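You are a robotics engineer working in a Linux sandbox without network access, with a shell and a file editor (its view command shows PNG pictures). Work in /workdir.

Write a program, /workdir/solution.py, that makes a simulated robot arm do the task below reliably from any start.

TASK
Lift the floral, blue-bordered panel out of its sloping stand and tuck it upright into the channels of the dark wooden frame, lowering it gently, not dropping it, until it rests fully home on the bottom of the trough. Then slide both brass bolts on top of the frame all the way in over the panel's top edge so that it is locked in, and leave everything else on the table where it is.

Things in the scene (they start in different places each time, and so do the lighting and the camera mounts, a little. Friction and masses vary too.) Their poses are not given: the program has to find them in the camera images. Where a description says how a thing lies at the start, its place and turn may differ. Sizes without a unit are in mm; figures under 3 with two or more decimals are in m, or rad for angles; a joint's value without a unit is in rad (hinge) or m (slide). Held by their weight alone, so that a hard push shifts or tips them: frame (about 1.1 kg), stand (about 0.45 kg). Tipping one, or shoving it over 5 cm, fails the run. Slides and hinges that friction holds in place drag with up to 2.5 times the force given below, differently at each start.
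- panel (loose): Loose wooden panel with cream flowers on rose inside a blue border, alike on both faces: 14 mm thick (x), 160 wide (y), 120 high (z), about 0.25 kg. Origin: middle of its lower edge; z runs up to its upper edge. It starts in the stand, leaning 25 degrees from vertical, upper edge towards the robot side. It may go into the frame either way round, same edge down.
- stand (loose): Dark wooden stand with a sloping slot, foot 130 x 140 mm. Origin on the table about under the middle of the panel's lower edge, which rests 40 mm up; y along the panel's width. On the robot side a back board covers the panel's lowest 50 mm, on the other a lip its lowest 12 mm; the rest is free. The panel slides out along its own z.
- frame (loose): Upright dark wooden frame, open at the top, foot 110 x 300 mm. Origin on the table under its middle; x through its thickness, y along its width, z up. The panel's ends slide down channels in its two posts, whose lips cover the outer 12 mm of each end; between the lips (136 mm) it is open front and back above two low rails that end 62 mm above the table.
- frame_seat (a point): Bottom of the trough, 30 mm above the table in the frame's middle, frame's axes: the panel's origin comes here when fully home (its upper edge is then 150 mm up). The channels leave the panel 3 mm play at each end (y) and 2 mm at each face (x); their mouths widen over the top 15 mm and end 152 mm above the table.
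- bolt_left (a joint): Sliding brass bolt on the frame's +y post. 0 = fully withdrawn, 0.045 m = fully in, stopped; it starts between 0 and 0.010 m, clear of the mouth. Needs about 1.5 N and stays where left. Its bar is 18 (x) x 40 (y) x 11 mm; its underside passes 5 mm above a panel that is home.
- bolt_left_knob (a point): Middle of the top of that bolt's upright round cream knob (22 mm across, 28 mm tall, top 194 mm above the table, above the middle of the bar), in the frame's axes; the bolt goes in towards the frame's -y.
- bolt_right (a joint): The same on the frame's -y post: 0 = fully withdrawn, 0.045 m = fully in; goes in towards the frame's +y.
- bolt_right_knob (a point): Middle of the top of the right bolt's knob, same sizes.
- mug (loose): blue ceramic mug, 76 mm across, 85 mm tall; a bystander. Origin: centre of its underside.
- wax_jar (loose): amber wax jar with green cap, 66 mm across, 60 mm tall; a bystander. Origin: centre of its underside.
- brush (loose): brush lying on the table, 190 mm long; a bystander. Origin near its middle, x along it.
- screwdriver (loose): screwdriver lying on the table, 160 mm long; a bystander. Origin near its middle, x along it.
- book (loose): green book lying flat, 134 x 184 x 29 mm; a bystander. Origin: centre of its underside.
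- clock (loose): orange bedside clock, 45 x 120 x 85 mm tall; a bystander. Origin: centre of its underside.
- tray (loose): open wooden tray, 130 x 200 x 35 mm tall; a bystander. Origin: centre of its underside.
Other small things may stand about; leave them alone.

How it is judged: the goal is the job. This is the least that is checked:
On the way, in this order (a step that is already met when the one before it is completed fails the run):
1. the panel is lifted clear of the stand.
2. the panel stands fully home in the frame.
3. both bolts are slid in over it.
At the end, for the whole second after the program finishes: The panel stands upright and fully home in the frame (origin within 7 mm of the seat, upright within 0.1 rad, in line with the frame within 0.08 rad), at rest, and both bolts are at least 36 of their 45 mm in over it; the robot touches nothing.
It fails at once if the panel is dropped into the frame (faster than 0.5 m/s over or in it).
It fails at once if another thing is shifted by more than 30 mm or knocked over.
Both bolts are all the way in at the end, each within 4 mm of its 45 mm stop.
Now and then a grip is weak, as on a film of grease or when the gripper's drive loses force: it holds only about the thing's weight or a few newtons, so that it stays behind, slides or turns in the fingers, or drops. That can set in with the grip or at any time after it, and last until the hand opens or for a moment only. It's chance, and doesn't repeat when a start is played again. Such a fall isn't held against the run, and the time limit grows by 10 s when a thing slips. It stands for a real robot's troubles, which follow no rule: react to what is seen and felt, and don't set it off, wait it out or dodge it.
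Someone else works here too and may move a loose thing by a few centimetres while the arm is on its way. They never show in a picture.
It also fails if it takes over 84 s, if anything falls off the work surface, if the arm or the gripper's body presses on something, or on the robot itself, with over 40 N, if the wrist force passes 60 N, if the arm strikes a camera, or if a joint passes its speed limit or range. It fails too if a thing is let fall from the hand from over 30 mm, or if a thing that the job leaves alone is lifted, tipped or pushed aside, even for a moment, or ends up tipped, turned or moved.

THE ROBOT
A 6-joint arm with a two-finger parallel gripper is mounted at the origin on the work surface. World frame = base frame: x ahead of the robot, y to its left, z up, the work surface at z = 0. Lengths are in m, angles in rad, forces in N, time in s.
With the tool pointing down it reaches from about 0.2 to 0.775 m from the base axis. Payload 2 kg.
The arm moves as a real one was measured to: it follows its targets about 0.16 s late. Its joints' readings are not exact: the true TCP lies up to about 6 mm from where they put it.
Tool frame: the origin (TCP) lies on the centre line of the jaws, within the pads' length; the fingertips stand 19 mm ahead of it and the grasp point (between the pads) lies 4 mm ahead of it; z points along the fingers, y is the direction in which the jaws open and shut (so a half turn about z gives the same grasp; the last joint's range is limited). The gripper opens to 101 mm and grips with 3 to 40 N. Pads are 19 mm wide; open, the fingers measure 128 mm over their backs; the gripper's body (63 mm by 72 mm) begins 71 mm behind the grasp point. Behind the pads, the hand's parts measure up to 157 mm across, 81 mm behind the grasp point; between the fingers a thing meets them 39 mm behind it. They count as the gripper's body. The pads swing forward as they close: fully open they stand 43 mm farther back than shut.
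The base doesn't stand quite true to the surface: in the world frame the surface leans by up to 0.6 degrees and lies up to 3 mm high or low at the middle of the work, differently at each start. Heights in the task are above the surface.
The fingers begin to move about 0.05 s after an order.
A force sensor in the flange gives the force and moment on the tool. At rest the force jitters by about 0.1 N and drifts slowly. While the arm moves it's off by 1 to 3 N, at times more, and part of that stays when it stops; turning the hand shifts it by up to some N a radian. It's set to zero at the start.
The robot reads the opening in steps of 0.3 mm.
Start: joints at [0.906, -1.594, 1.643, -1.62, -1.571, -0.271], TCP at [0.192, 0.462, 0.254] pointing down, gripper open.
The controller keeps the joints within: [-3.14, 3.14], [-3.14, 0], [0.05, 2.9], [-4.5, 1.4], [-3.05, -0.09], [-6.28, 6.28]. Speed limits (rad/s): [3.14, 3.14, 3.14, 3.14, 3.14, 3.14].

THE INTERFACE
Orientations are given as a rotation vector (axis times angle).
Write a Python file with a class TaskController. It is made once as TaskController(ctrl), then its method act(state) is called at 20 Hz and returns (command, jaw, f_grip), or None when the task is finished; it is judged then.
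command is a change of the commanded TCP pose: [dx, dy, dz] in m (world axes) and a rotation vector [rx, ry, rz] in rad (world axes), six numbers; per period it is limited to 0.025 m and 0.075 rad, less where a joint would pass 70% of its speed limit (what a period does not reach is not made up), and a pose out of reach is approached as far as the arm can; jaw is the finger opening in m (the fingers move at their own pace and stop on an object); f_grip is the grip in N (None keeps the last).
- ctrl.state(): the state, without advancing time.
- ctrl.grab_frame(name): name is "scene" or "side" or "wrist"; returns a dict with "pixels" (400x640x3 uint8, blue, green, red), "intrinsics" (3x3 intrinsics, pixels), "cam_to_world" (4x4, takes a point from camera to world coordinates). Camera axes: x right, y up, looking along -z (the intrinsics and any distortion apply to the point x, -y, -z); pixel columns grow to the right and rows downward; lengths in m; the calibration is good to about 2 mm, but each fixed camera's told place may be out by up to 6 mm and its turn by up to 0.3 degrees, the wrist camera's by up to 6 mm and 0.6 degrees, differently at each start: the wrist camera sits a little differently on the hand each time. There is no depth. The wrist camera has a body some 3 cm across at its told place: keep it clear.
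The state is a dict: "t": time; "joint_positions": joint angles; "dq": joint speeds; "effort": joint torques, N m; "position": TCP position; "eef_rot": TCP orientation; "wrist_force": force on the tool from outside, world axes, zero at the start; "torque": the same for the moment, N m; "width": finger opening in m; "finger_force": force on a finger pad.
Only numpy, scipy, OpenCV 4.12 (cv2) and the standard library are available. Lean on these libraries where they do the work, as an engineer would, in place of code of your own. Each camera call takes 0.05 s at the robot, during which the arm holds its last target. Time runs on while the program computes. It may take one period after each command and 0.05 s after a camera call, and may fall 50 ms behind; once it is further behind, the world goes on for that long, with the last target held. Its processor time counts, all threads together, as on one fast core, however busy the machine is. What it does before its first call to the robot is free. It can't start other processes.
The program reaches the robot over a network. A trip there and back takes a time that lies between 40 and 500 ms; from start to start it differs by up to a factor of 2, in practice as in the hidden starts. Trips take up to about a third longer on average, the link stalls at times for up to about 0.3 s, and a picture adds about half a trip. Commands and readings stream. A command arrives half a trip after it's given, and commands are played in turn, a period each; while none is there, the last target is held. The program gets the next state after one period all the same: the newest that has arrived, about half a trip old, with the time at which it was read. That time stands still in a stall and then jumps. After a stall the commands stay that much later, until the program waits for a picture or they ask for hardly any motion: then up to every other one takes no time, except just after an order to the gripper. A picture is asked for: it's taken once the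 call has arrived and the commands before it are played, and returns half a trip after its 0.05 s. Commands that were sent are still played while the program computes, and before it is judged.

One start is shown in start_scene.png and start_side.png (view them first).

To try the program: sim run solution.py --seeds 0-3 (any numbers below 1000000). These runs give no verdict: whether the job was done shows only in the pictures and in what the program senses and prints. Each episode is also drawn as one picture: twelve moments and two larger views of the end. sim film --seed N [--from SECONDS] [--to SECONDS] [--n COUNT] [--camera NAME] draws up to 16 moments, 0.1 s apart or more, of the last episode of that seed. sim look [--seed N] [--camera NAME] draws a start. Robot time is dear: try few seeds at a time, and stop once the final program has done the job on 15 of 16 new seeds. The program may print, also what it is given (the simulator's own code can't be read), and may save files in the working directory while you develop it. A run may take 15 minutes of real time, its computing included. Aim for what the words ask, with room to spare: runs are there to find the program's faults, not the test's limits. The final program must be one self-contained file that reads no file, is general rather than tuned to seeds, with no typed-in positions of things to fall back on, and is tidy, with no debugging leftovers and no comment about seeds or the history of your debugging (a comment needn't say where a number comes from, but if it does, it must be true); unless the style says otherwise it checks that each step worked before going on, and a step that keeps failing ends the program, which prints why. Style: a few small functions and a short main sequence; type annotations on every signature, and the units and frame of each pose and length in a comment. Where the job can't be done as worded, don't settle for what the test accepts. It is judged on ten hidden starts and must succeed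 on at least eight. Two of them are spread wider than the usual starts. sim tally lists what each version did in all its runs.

View /workdir/start_scene.png

View /workdir/start_side.png

```bash
cd /workdir; ls -la; sim --help; sim run --help; sim look --help; sim film --help; nproc; python3 -V
```

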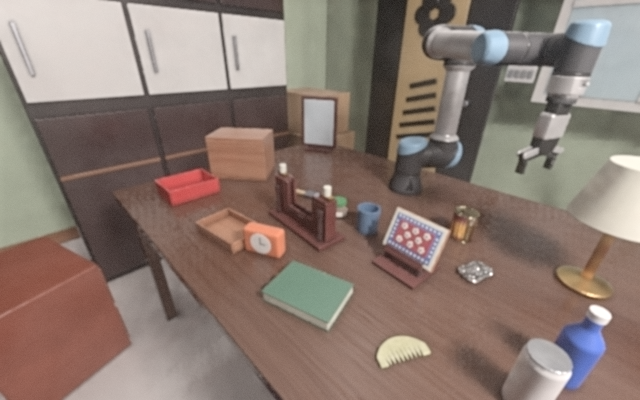

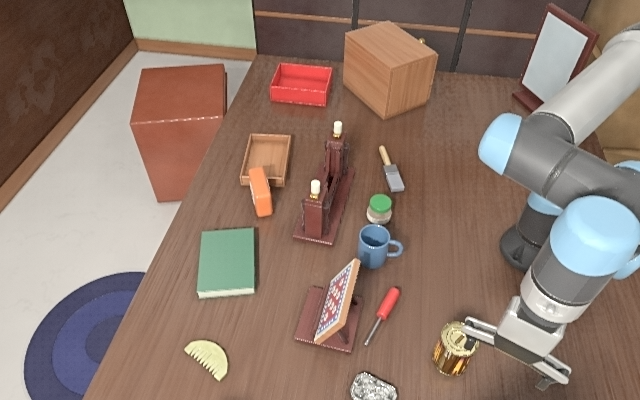

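```text
total 700
drwxr-xr-x  3 agent agent   4096 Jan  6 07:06 .
drwxr-xr-x 23 root  root    4096 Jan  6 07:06 ..
drwxr-xr-x  2 agent agent   4096 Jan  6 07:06 pics
-rw-r--r--  1 agent agent 344392 Jan  1  1970 start_scene.png
-rw-r--r--  1 agent agent 354262 Jan  1  1970 start_side.png
usage: sim [-h] {run,look,film,tally} ...

positional arguments:
  {run,look,film,tally}

options:
  -h, --help            show this help message and exit
usage: sim run [-h] [--seeds SEEDS] [--film] program

positional arguments:
  program

options:
  -h, --help     show this help message and exit
  --seeds SEEDS
  --film
usage: sim look [-h] [--seed SEED] [--camera CAMERA]

options:
  -h, --help       show this help message and exit
  --seed SEED
  --camera CAMERA
usage: sim film [-h] [--seed SEED] [--from START] [--to STOP] [--n N]
                [--camera CAMERA]

options:
  -h, --help       show this help message and exit
  --seed SEED
  --from START
  --to STOP
  --n N
  --camera CAMERA
4
Python 3.13.15
```

```bash
cd /workdir; for s in 0 1 2 3; do sim look --seed $s; done; sim look --seed 0 --camera wrist; ls pics; python3 -c "import cv2,scipy,numpy;print(cv2.__version__,scipy.__version__,numpy.__version__)"; pip list 2>/dev/null
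```

```text
picture: /workdir/pics/look_1.png
picture: /workdir/pics/look_2.png
picture: /workdir/pics/look_3.png
picture: /workdir/pics/look_4.png
picture: /workdir/pics/look_5.png
look_1.png
look_2.png
look_3.png
look_4.png
look_5.png
4.12.0 1.16.1 2.3.5
```

View /workdir/pics/look_1.png

View /workdir/pics/look_2.png

View /workdir/pics/look_3.png

View /workdir/pics/look_5.png

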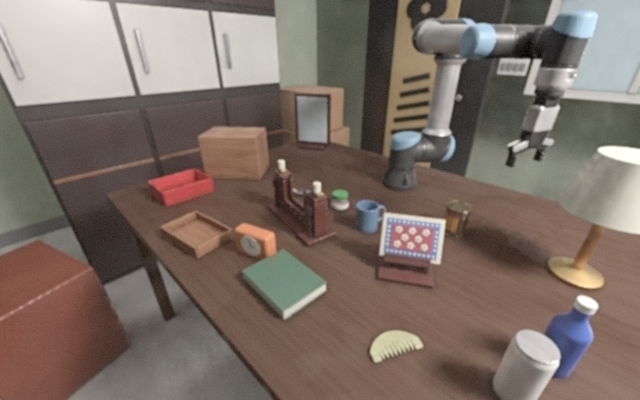

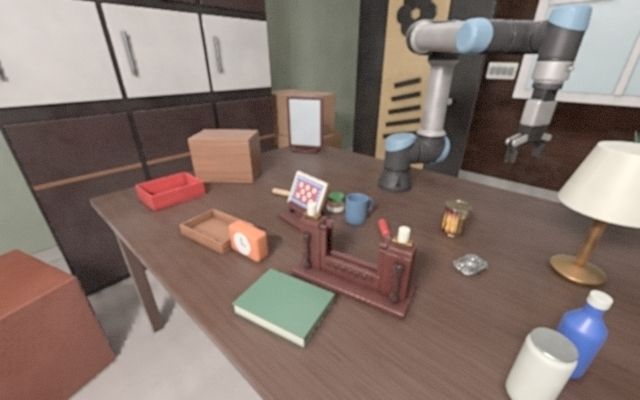

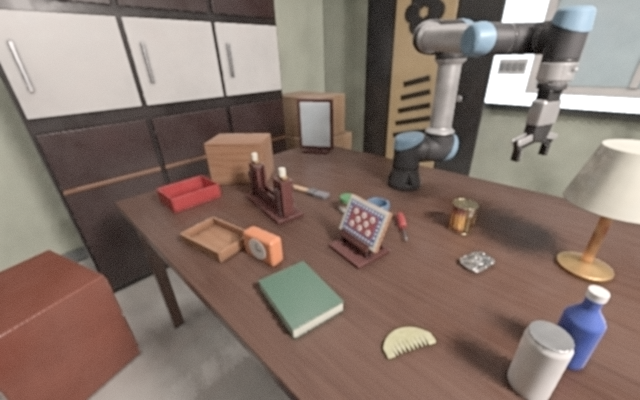

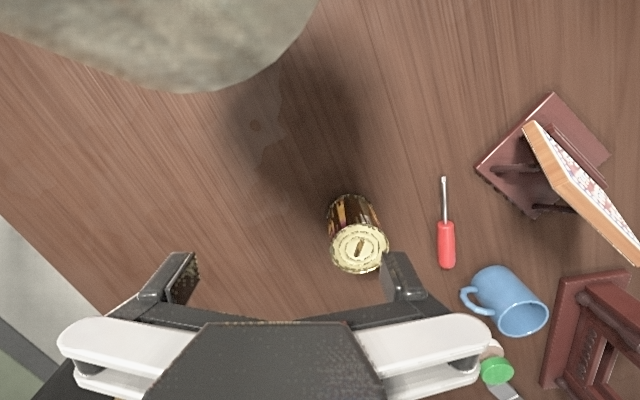

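```bash
mkdir -p /workdir/dev/data; cd /workdir; cat > dev/probe0.py <<'E'
import numpy as np, pickle, time, os
from scipy.spatial.transform import Rotation as R
np.set_printoptions(precision=4,suppress=True)
class TaskController:
    def __init__(s,ctrl):
        s.c=ctrl; s.g=s.run()
    def run(s):
        st=s.c.state(); print(st); print([a for a in dir(s.c) if not a.startswith('_')])
        out=[]
        for n in ['scene','side','wrist']:
            f=s.c.grab_frame(n); print(n,{k:v for k,v in f.items() if k!='pixels'}, s.c.state()['t'])
            out.append((n,f,s.c.state()))
        T=np.eye(4);T[:3,:3]=R.from_rotvec(st['eef_rot']).as_matrix();T[:3,3]=st['position']
        print(T);print(np.linalg.inv(T)@f['cam_to_world'])
        pickle.dump(out,open('/workdir/dev/data/p0_%d.pkl'%int(time.time()*1000),'wb'))
        yield np.zeros(6),0.1,20
    def act(s,state):
        s.st=state
        return next(s.g,None)
E
sim run dev/probe0.py --seeds 0; ls dev/data
```

```text
seed 0: ran (2.15 s)
  peaks (forces smoothed over 0.04 s; joint_speed as a share of its limit): {'wrist_N': 0.18, 'joint_speed': 0.0}
  printed:
    {'t': 0.0, 'joint_positions': array([ 0.9057, -1.5939,  1.6434, -1.6203, -1.5708, -0.2713]), 'dq': array([ 0.0004, -0.0004, -0.0014,  0.    , -0.0016,  0.0003]), 'effort': array([ -0.0102, -21.7215, -22.4839,  -2.3864,  -0.005 ,   0.0017]), 'position': array([0.1918, 0.4617, 0.254 ]), 'eef_rot': array([ 2.6131,  1.744 , -0.    ]), 'wrist_force': array([0., 0., 0.]), 'torque': array([-0.0001, -0.0011,  0.0007]), 'finger_force': 0.0, 'width': 0.100792}
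    ['MotionError', 'grab_frame', 'state']
    scene {'intrinsics': array([[286.4673,   0.    , 324.0496],
           [  0.    , 286.4673, 201.0823],
           [  0.    ,   0.    ,   1.    ]]), 'cam_to_world': array([[-0.6851, -0.3353,  0.6466,  1.1059],
           [ 0.7283, -0.3311,  0.6   ,  0.5687],
           [ 0.0129,  0.882 ,  0.4711,  0.5521],
           [ 0.    ,  0.    ,  0.    ,  1.    ]])} 0.1833
    side {'intrinsics': array([[465.5711,   0.    , 320.5631],
           [  0.    , 465.5711, 203.0122],
           [  0.    ,   0.    ,   1.    ]]), 'cam_to_world': array([[-0.9921,  0.0998, -0.076 ,  0.4497],
           [-0.1246, -0.7139,  0.6891,  0.8007],
           [ 0.0145,  0.6931,  0.7207,  0.9561],
           [ 0.    ,  0.    ,  0.    ,  1.    ]])} 0.425
    wrist {'intrinsics': array([[279.6843,   0.    , 316.2166],
           [  0.    , 279.6843, 200.889 ],
           [  0.    ,   0.    ,   1.    ]]), 'cam_to_world': array([[ 0.9238,  0.3501,  0.1553,  0.2435],
           [-0.383 ,  0.8442,  0.3751,  0.5413],
           [ 0.0002, -0.406 ,  0.9139,  0.4068],
           [ 0.    ,  0.    ,  0.    ,  1.    ]])} 0.675
    [[ 0.3837  0.9235 -0.      0.1918]
     [ 0.9235 -0.3837 -0.      0.4617]
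     [-0.     -0.     -1.      0.254 ]
     [ 0.      0.      0.      1.    ]]
    [[ 0.0008  0.9139  0.406   0.0933]
     [ 1.     -0.0006 -0.0005  0.0172]
     [-0.0002  0.406  -0.9139 -0.1529]
     [ 0.      0.      0.      1.    ]]
seed 0 drawn, picture: /workdir/pics/film_1_0.png
1 run
p0_1799219248675.pkl
```

```bash
cd /workdir; cat > dev/base.py <<'E'
import numpy as np, pickle, time, os
from scipy.spatial.transform import Rotation as R
np.set_printoptions(precision=4,suppress=True,linewidth=150)
def tool(yaw,tilt=0,roll=0):
    # tool x at yaw
    return R.from_euler('z',yaw)*R.from_euler('y',tilt)*R.from_euler('x',np.pi+roll)
class Base:
    def __init__(s,ctrl):
        s.c=ctrl; s.st=ctrl.state(); s.p=s.st['position'].copy(); s.r=R.from_rotvec(s.st['eef_rot']); s.jaw=0.1; s.f=30; s.out=[]; s.log=[]; s.g=s.run()
    def act(s,state):
        s.st=state; s.log.append((state,s.p.copy(),s.r.as_rotvec()))
        return next(s.g,None)
    def hold(s,n):
        for _ in range(n): yield np.zeros(6),s.jaw,s.f
    def move(s,p,r,v=0.25,w=1.0):
        p=np.array(p,float);d=p-s.p; rv=(r*s.r.inv()).as_rotvec()
        n=int(max(np.linalg.norm(d)/v,np.linalg.norm(rv)/w,0.3)*1.57*20)+1
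        u=np.diff((1-np.cos(np.linspace(0,np.pi,n+1)))/2)
        for k in u:
            s.p=s.p+d*k; s.r=R.from_rotvec(rv*k)*s.r
            yield np.r_[d*k,rv*k],s.jaw,s.f
    def snap(s,names=('wrist',)):
        yield from s.hold(8)
        for n in names:
            f=s.c.grab_frame(n); st=s.c.state(); s.out.append((n,f,st))
        print(round(st['t'],2),st['position'],s.p,st['joint_positions'],st['wrist_force'],st['width'])
    def save(s,tag):
        pickle.dump((s.out,s.log),open('/workdir/dev/data/%s.pkl'%tag,'wb'))
E
cat dev/base.py > dev/probe1.py; cat >> dev/probe1.py <<'E'
class TaskController(Base):
    def run(s):
        yield from s.snap(('scene','side','wrist'))
        yield from s.move([0.5,0.05,0.38],tool(0,-0.1)); yield from s.snap()
        yield from s.move([0.5,-0.08,0.28],tool(0)); yield from s.snap()
        yield from s.move([0.53,-0.08,0.25],tool(0,-0.3)); yield from s.snap()
        yield from s.move([0.62,-0.08,0.24],tool(0,0.2)); yield from s.snap()
        yield from s.move([0.55,-0.08,0.26],tool(np.pi/2)); yield from s.snap()
        yield from s.move([0.55,-0.15,0.235],tool(np.pi/2)); yield from s.snap()
        yield from s.move([0.55,0.2,0.26],tool(np.pi/2)); yield from s.snap()
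        yield from s.move([0.58,0.2,0.24],tool(0.4)); yield from s.snap()
        yield from s.move([0.5,0.2,0.26],tool(-np.pi/2)); yield from s.snap()
        yield from s.move([0.55,-0.08,0.26],tool(-np.pi/2)); yield from s.snap()
        for j in (0.06,0.03,0.014,0):
            s.jaw=j; yield from s.hold(10); yield from s.snap(('side','wrist'))
        s.save('p1')
E
sim run dev/probe1.py --seeds 0
cat > dev/dump.py <<'E'
import pickle,sys,cv2,numpy as np
out,log=pickle.load(open('/workdir/dev/data/%s.pkl'%sys.argv[1],'rb'))
ims=[]
for i,(n,f,st) in enumerate(out):
    cv2.imwrite('/workdir/dev/data/%s_%02d.png'%(sys.argv[1],i),f['pixels'])
    im=f['pixels'].copy(); cv2.putText(im,str(i),(5,25),0,0.8,(0,255,255),2)
    if n=='wrist': ims.append(im)
while len(ims)%3: ims.append(ims[0]*0)
cv2.imwrite('/workdir/dev/sheet.png',np.vstack([np.hstack(ims[i:i+3]) for i in range(0,len(ims),3)]))
E
python3 dev/dump.py p1
```

View /workdir/dev/sheet.png

```text
seed 0: ran (32.37 s)
  peaks (forces smoothed over 0.04 s; joint_speed as a share of its limit): {'wrist_N': 1.2, 'joint_speed': 0.47}
  printed:
    1.07 [0.1918 0.4617 0.254 ] [0.1918 0.4617 0.254 ] [ 0.9057 -1.5939  1.6434 -1.6203 -1.5708 -0.2713] [-0.3111 -0.1488 -0.0162] 0.100104
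    5.08 [0.5  0.05 0.38] [0.5  0.05 0.38] [-0.182  -1.6362  1.3887 -1.4217 -1.5527 -0.1811] [ 6.0906 -6.2145  0.1359] 0.100104
    6.78 [ 0.5  -0.08  0.28] [ 0.5  -0.08  0.28] [-0.4264 -1.5794  1.5627 -1.5542 -1.5708 -0.4264] [ 6.0912 -5.6572  0.1335] 0.100104
    7.94 [ 0.53 -0.08  0.25] [ 0.53 -0.08  0.25] [-0.4873 -1.713   1.8656 -1.99   -1.432  -0.4687] [ 6.6732 -5.7771  2.2321] 0.100104
    9.4 [ 0.62 -0.08  0.24] [ 0.62 -0.08  0.24] [-0.313  -1.1223  1.0682 -1.3264 -1.632  -0.3071] [ 5.909  -6.5138 -1.5525] 0.100104
    12.55 [ 0.55 -0.08  0.26] [ 0.55 -0.08  0.26] [-0.3879 -1.4587  1.4863 -1.5984 -1.5708 -1.9586] [-3.5419  0.6117 -0.0534] 0.100104
    13.7 [ 0.55   -0.1499  0.235 ] [ 0.55  -0.15   0.235] [-0.5035 -1.4207  1.5068 -1.6569 -1.5708 -2.0742] [-3.9813  0.6941 -0.1085] 0.100104
    16.68 [0.55 0.2  0.26] [0.55 0.2  0.26] [ 0.1178 -1.3869  1.403  -1.587  -1.5708 -1.453 ] [-3.8253 -0.1154  0.0277] 0.100104
    19.18 [0.58 0.2  0.24] [0.58 0.2  0.24] [ 0.1119 -1.3158  1.3662 -1.6212 -1.5708 -0.2882] [ 5.1006 -3.8241 -0.106 ] 0.100104
    22.94 [0.5  0.2  0.26] [0.5  0.2  0.26] [ 0.1291 -1.5007  1.5324 -1.6025 -1.5708  1.6998] [  0.5851 -16.3083  -0.4883] 0.100104
    25.39 [ 0.55 -0.08  0.26] [ 0.55 -0.08  0.26] [-0.3879 -1.4587  1.4863 -1.5984 -1.5708  1.183 ] [ -0.0674 -16.0827  -0.7105] 0.100104
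    26.78 [ 0.55 -0.08  0.26] [ 0.55 -0.08  0.26] [-0.3879 -1.4587  1.4863 -1.5984 -1.5708  1.1829] [  0.1885 -16.3388  -0.3018] 0.059856
    28.2 [ 0.55 -0.08  0.26] [ 0.55 -0.08  0.26] [-0.3879 -1.4587  1.4863 -1.5984 -1.5708  1.1829] [  0.0237 -16.0526  -0.6862] 0.029928
    29.6 [ 0.55 -0.08  0.26] [ 0.55 -0.08  0.26] [-0.3879 -1.4587  1.4863 -1.5984 -1.5708  1.1829] [  0.1997 -16.1334  -0.5258] 0.014104
    31.02 [ 0.55 -0.08  0.26] [ 0.55 -0.08  0.26] [-0.3879 -1.4587  1.4863 -1.5984 -1.5708  1.1829] [  0.2066 -15.9889  -0.522 ] -0.0
seed 0 drawn, picture: /workdir/pics/film_2_0.png
1 run
```

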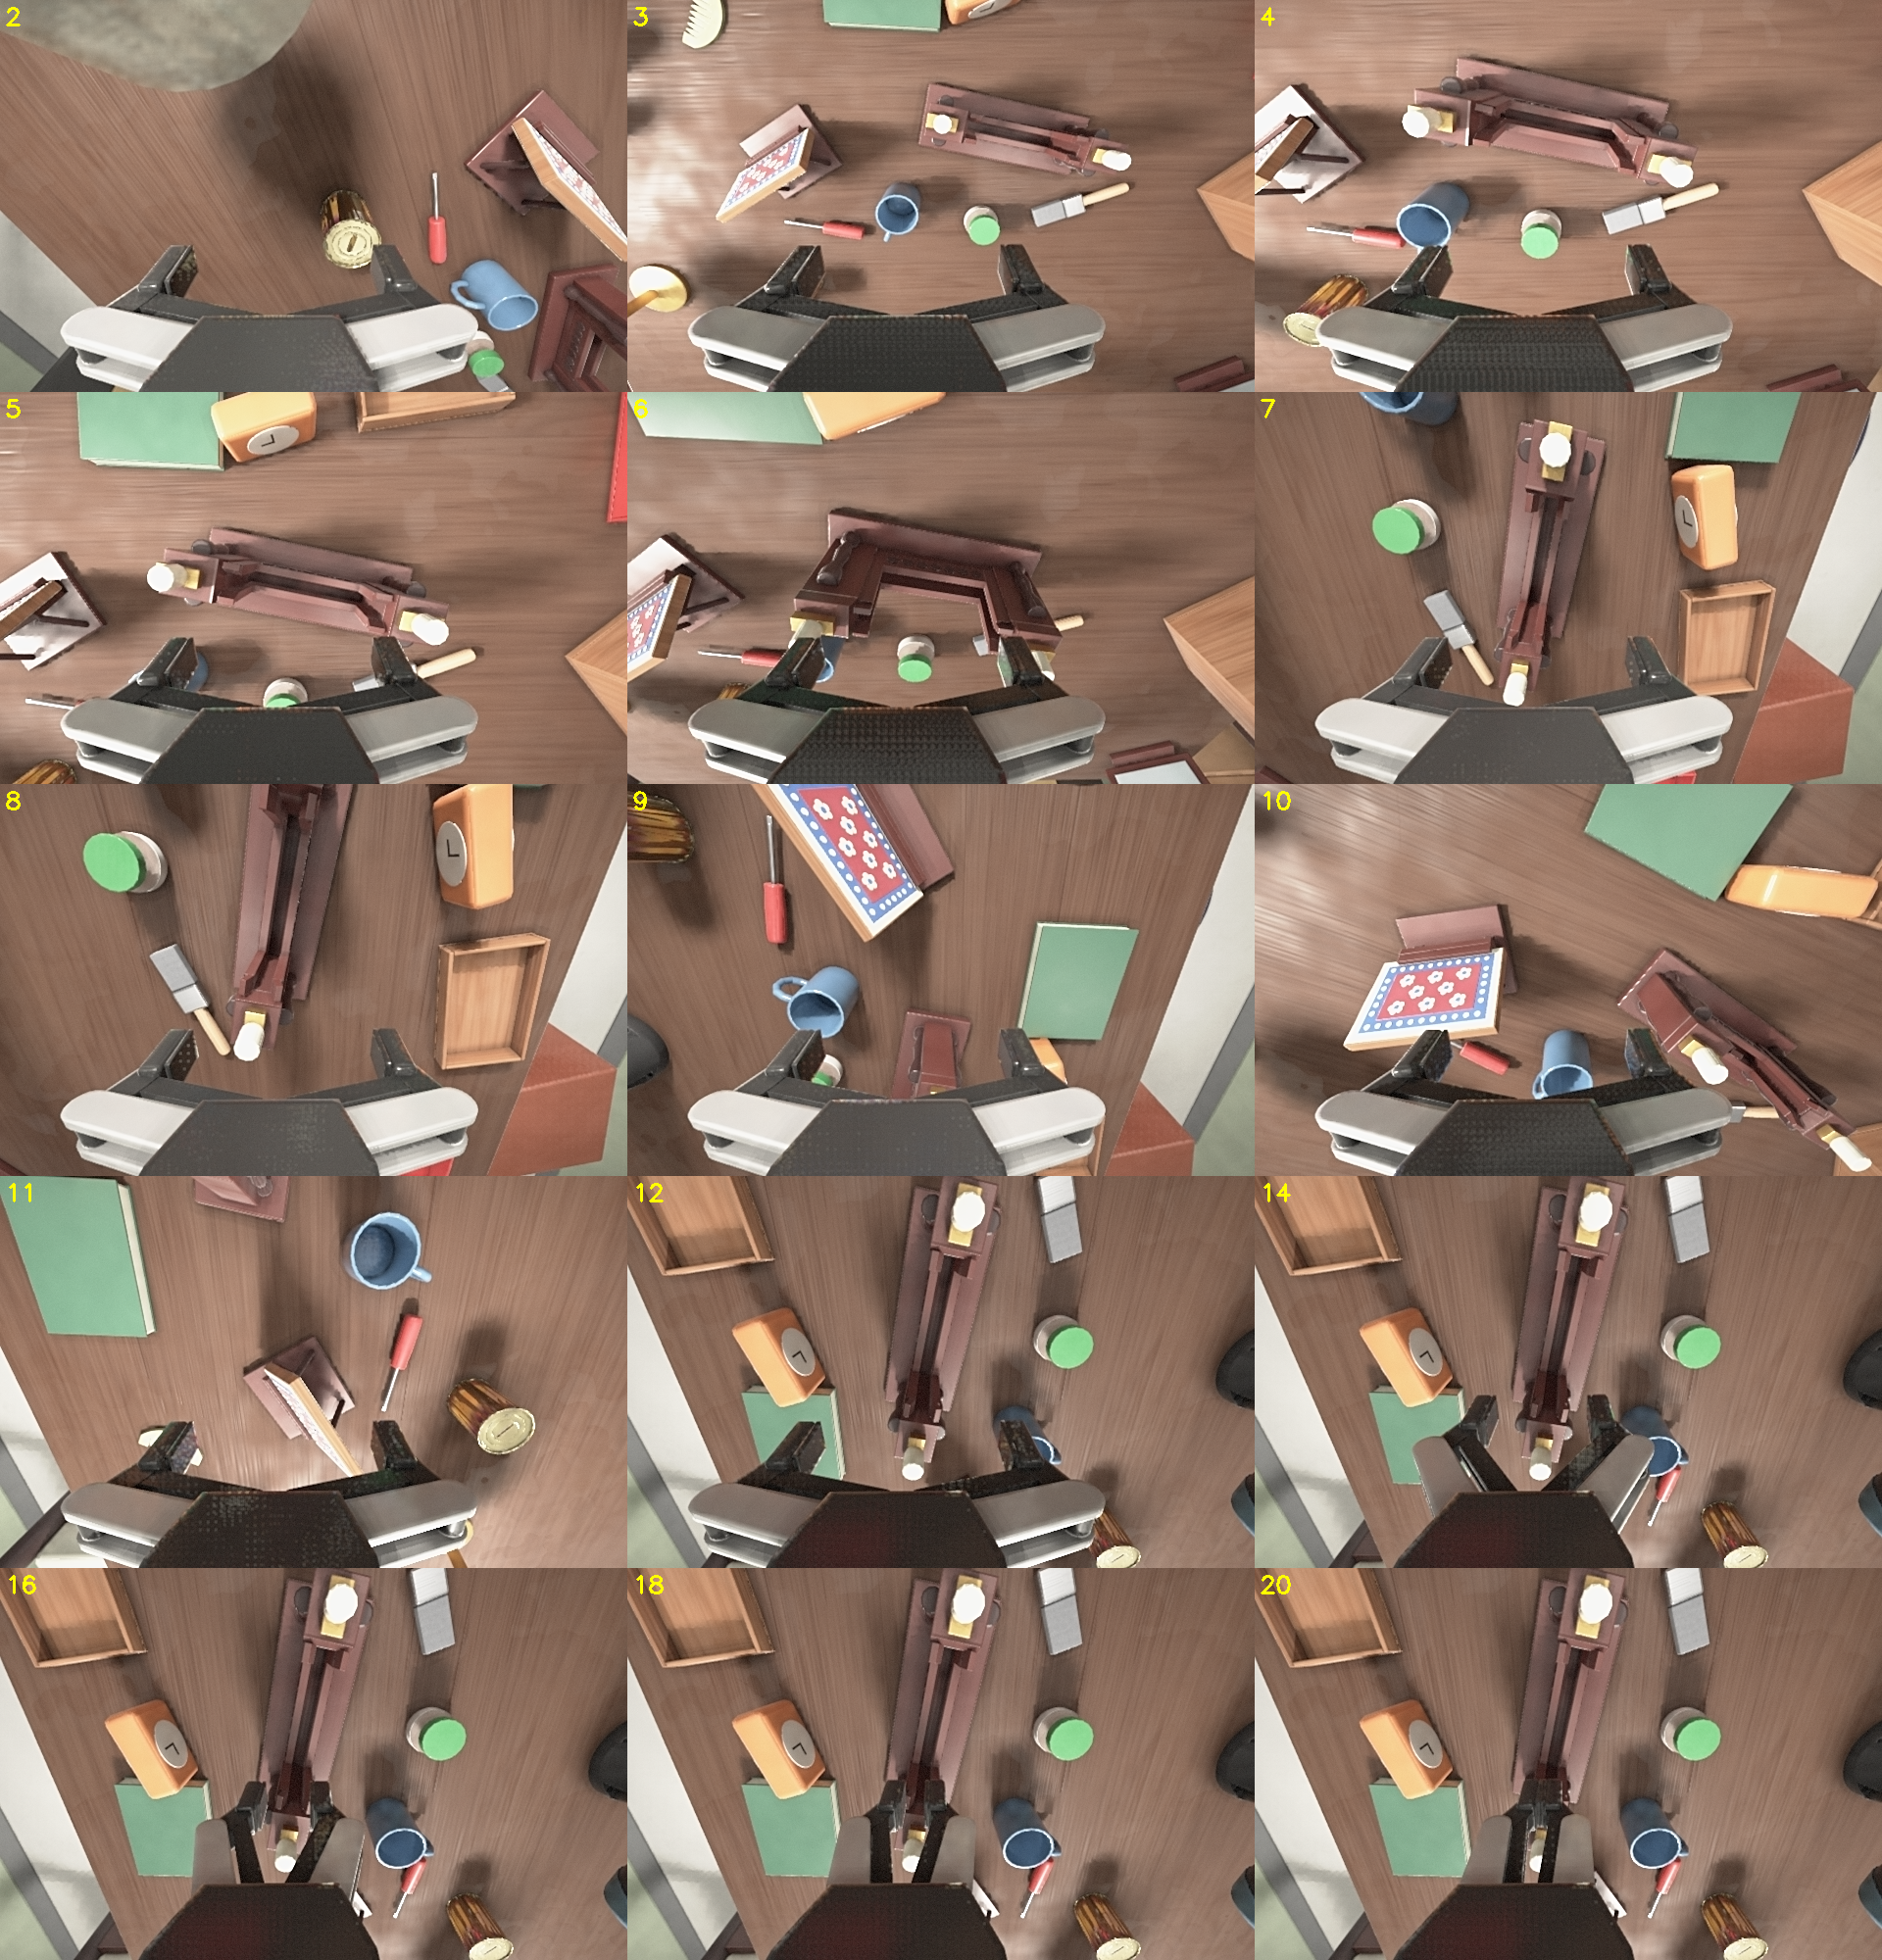

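```bash
cd /workdir; cat > dev/z.py <<'E'
import cv2,numpy as np
def crop(i,x0,y0,x1,y1,k):
    im=cv2.imread('/workdir/dev/data/p1_%02d.png'%i)[y0:y1,x0:x1]
    im=(255*(im/255.)**0.8).astype(np.uint8)
    return cv2.resize(im,None,fx=k,fy=k,interpolation=cv2.INTER_CUBIC)
cv2.imwrite('/workdir/dev/a.png',np.vstack([crop(4,140,50,470,200,5),crop(5,140,120,470,270,5)]))
cv2.imwrite('/workdir/dev/b.png',np.hstack([crop(7,230,10,380,330,5),crop(12,240,0,390,320,5),crop(8,220,0,370,320,4).repeat(1,0).copy()[:1280].tolist() and cv2.resize(crop(8,220,0,370,320,5),(750,1600))]))
cv2.imwrite('/workdir/dev/c.png',np.vstack([crop(6,140,100,470,300,5),crop(10,70,110,400,290,5)]))
E
python3 dev/z.py
```

View /workdir/dev/a.png

View /workdir/dev/b.png

View /workdir/dev/c.png

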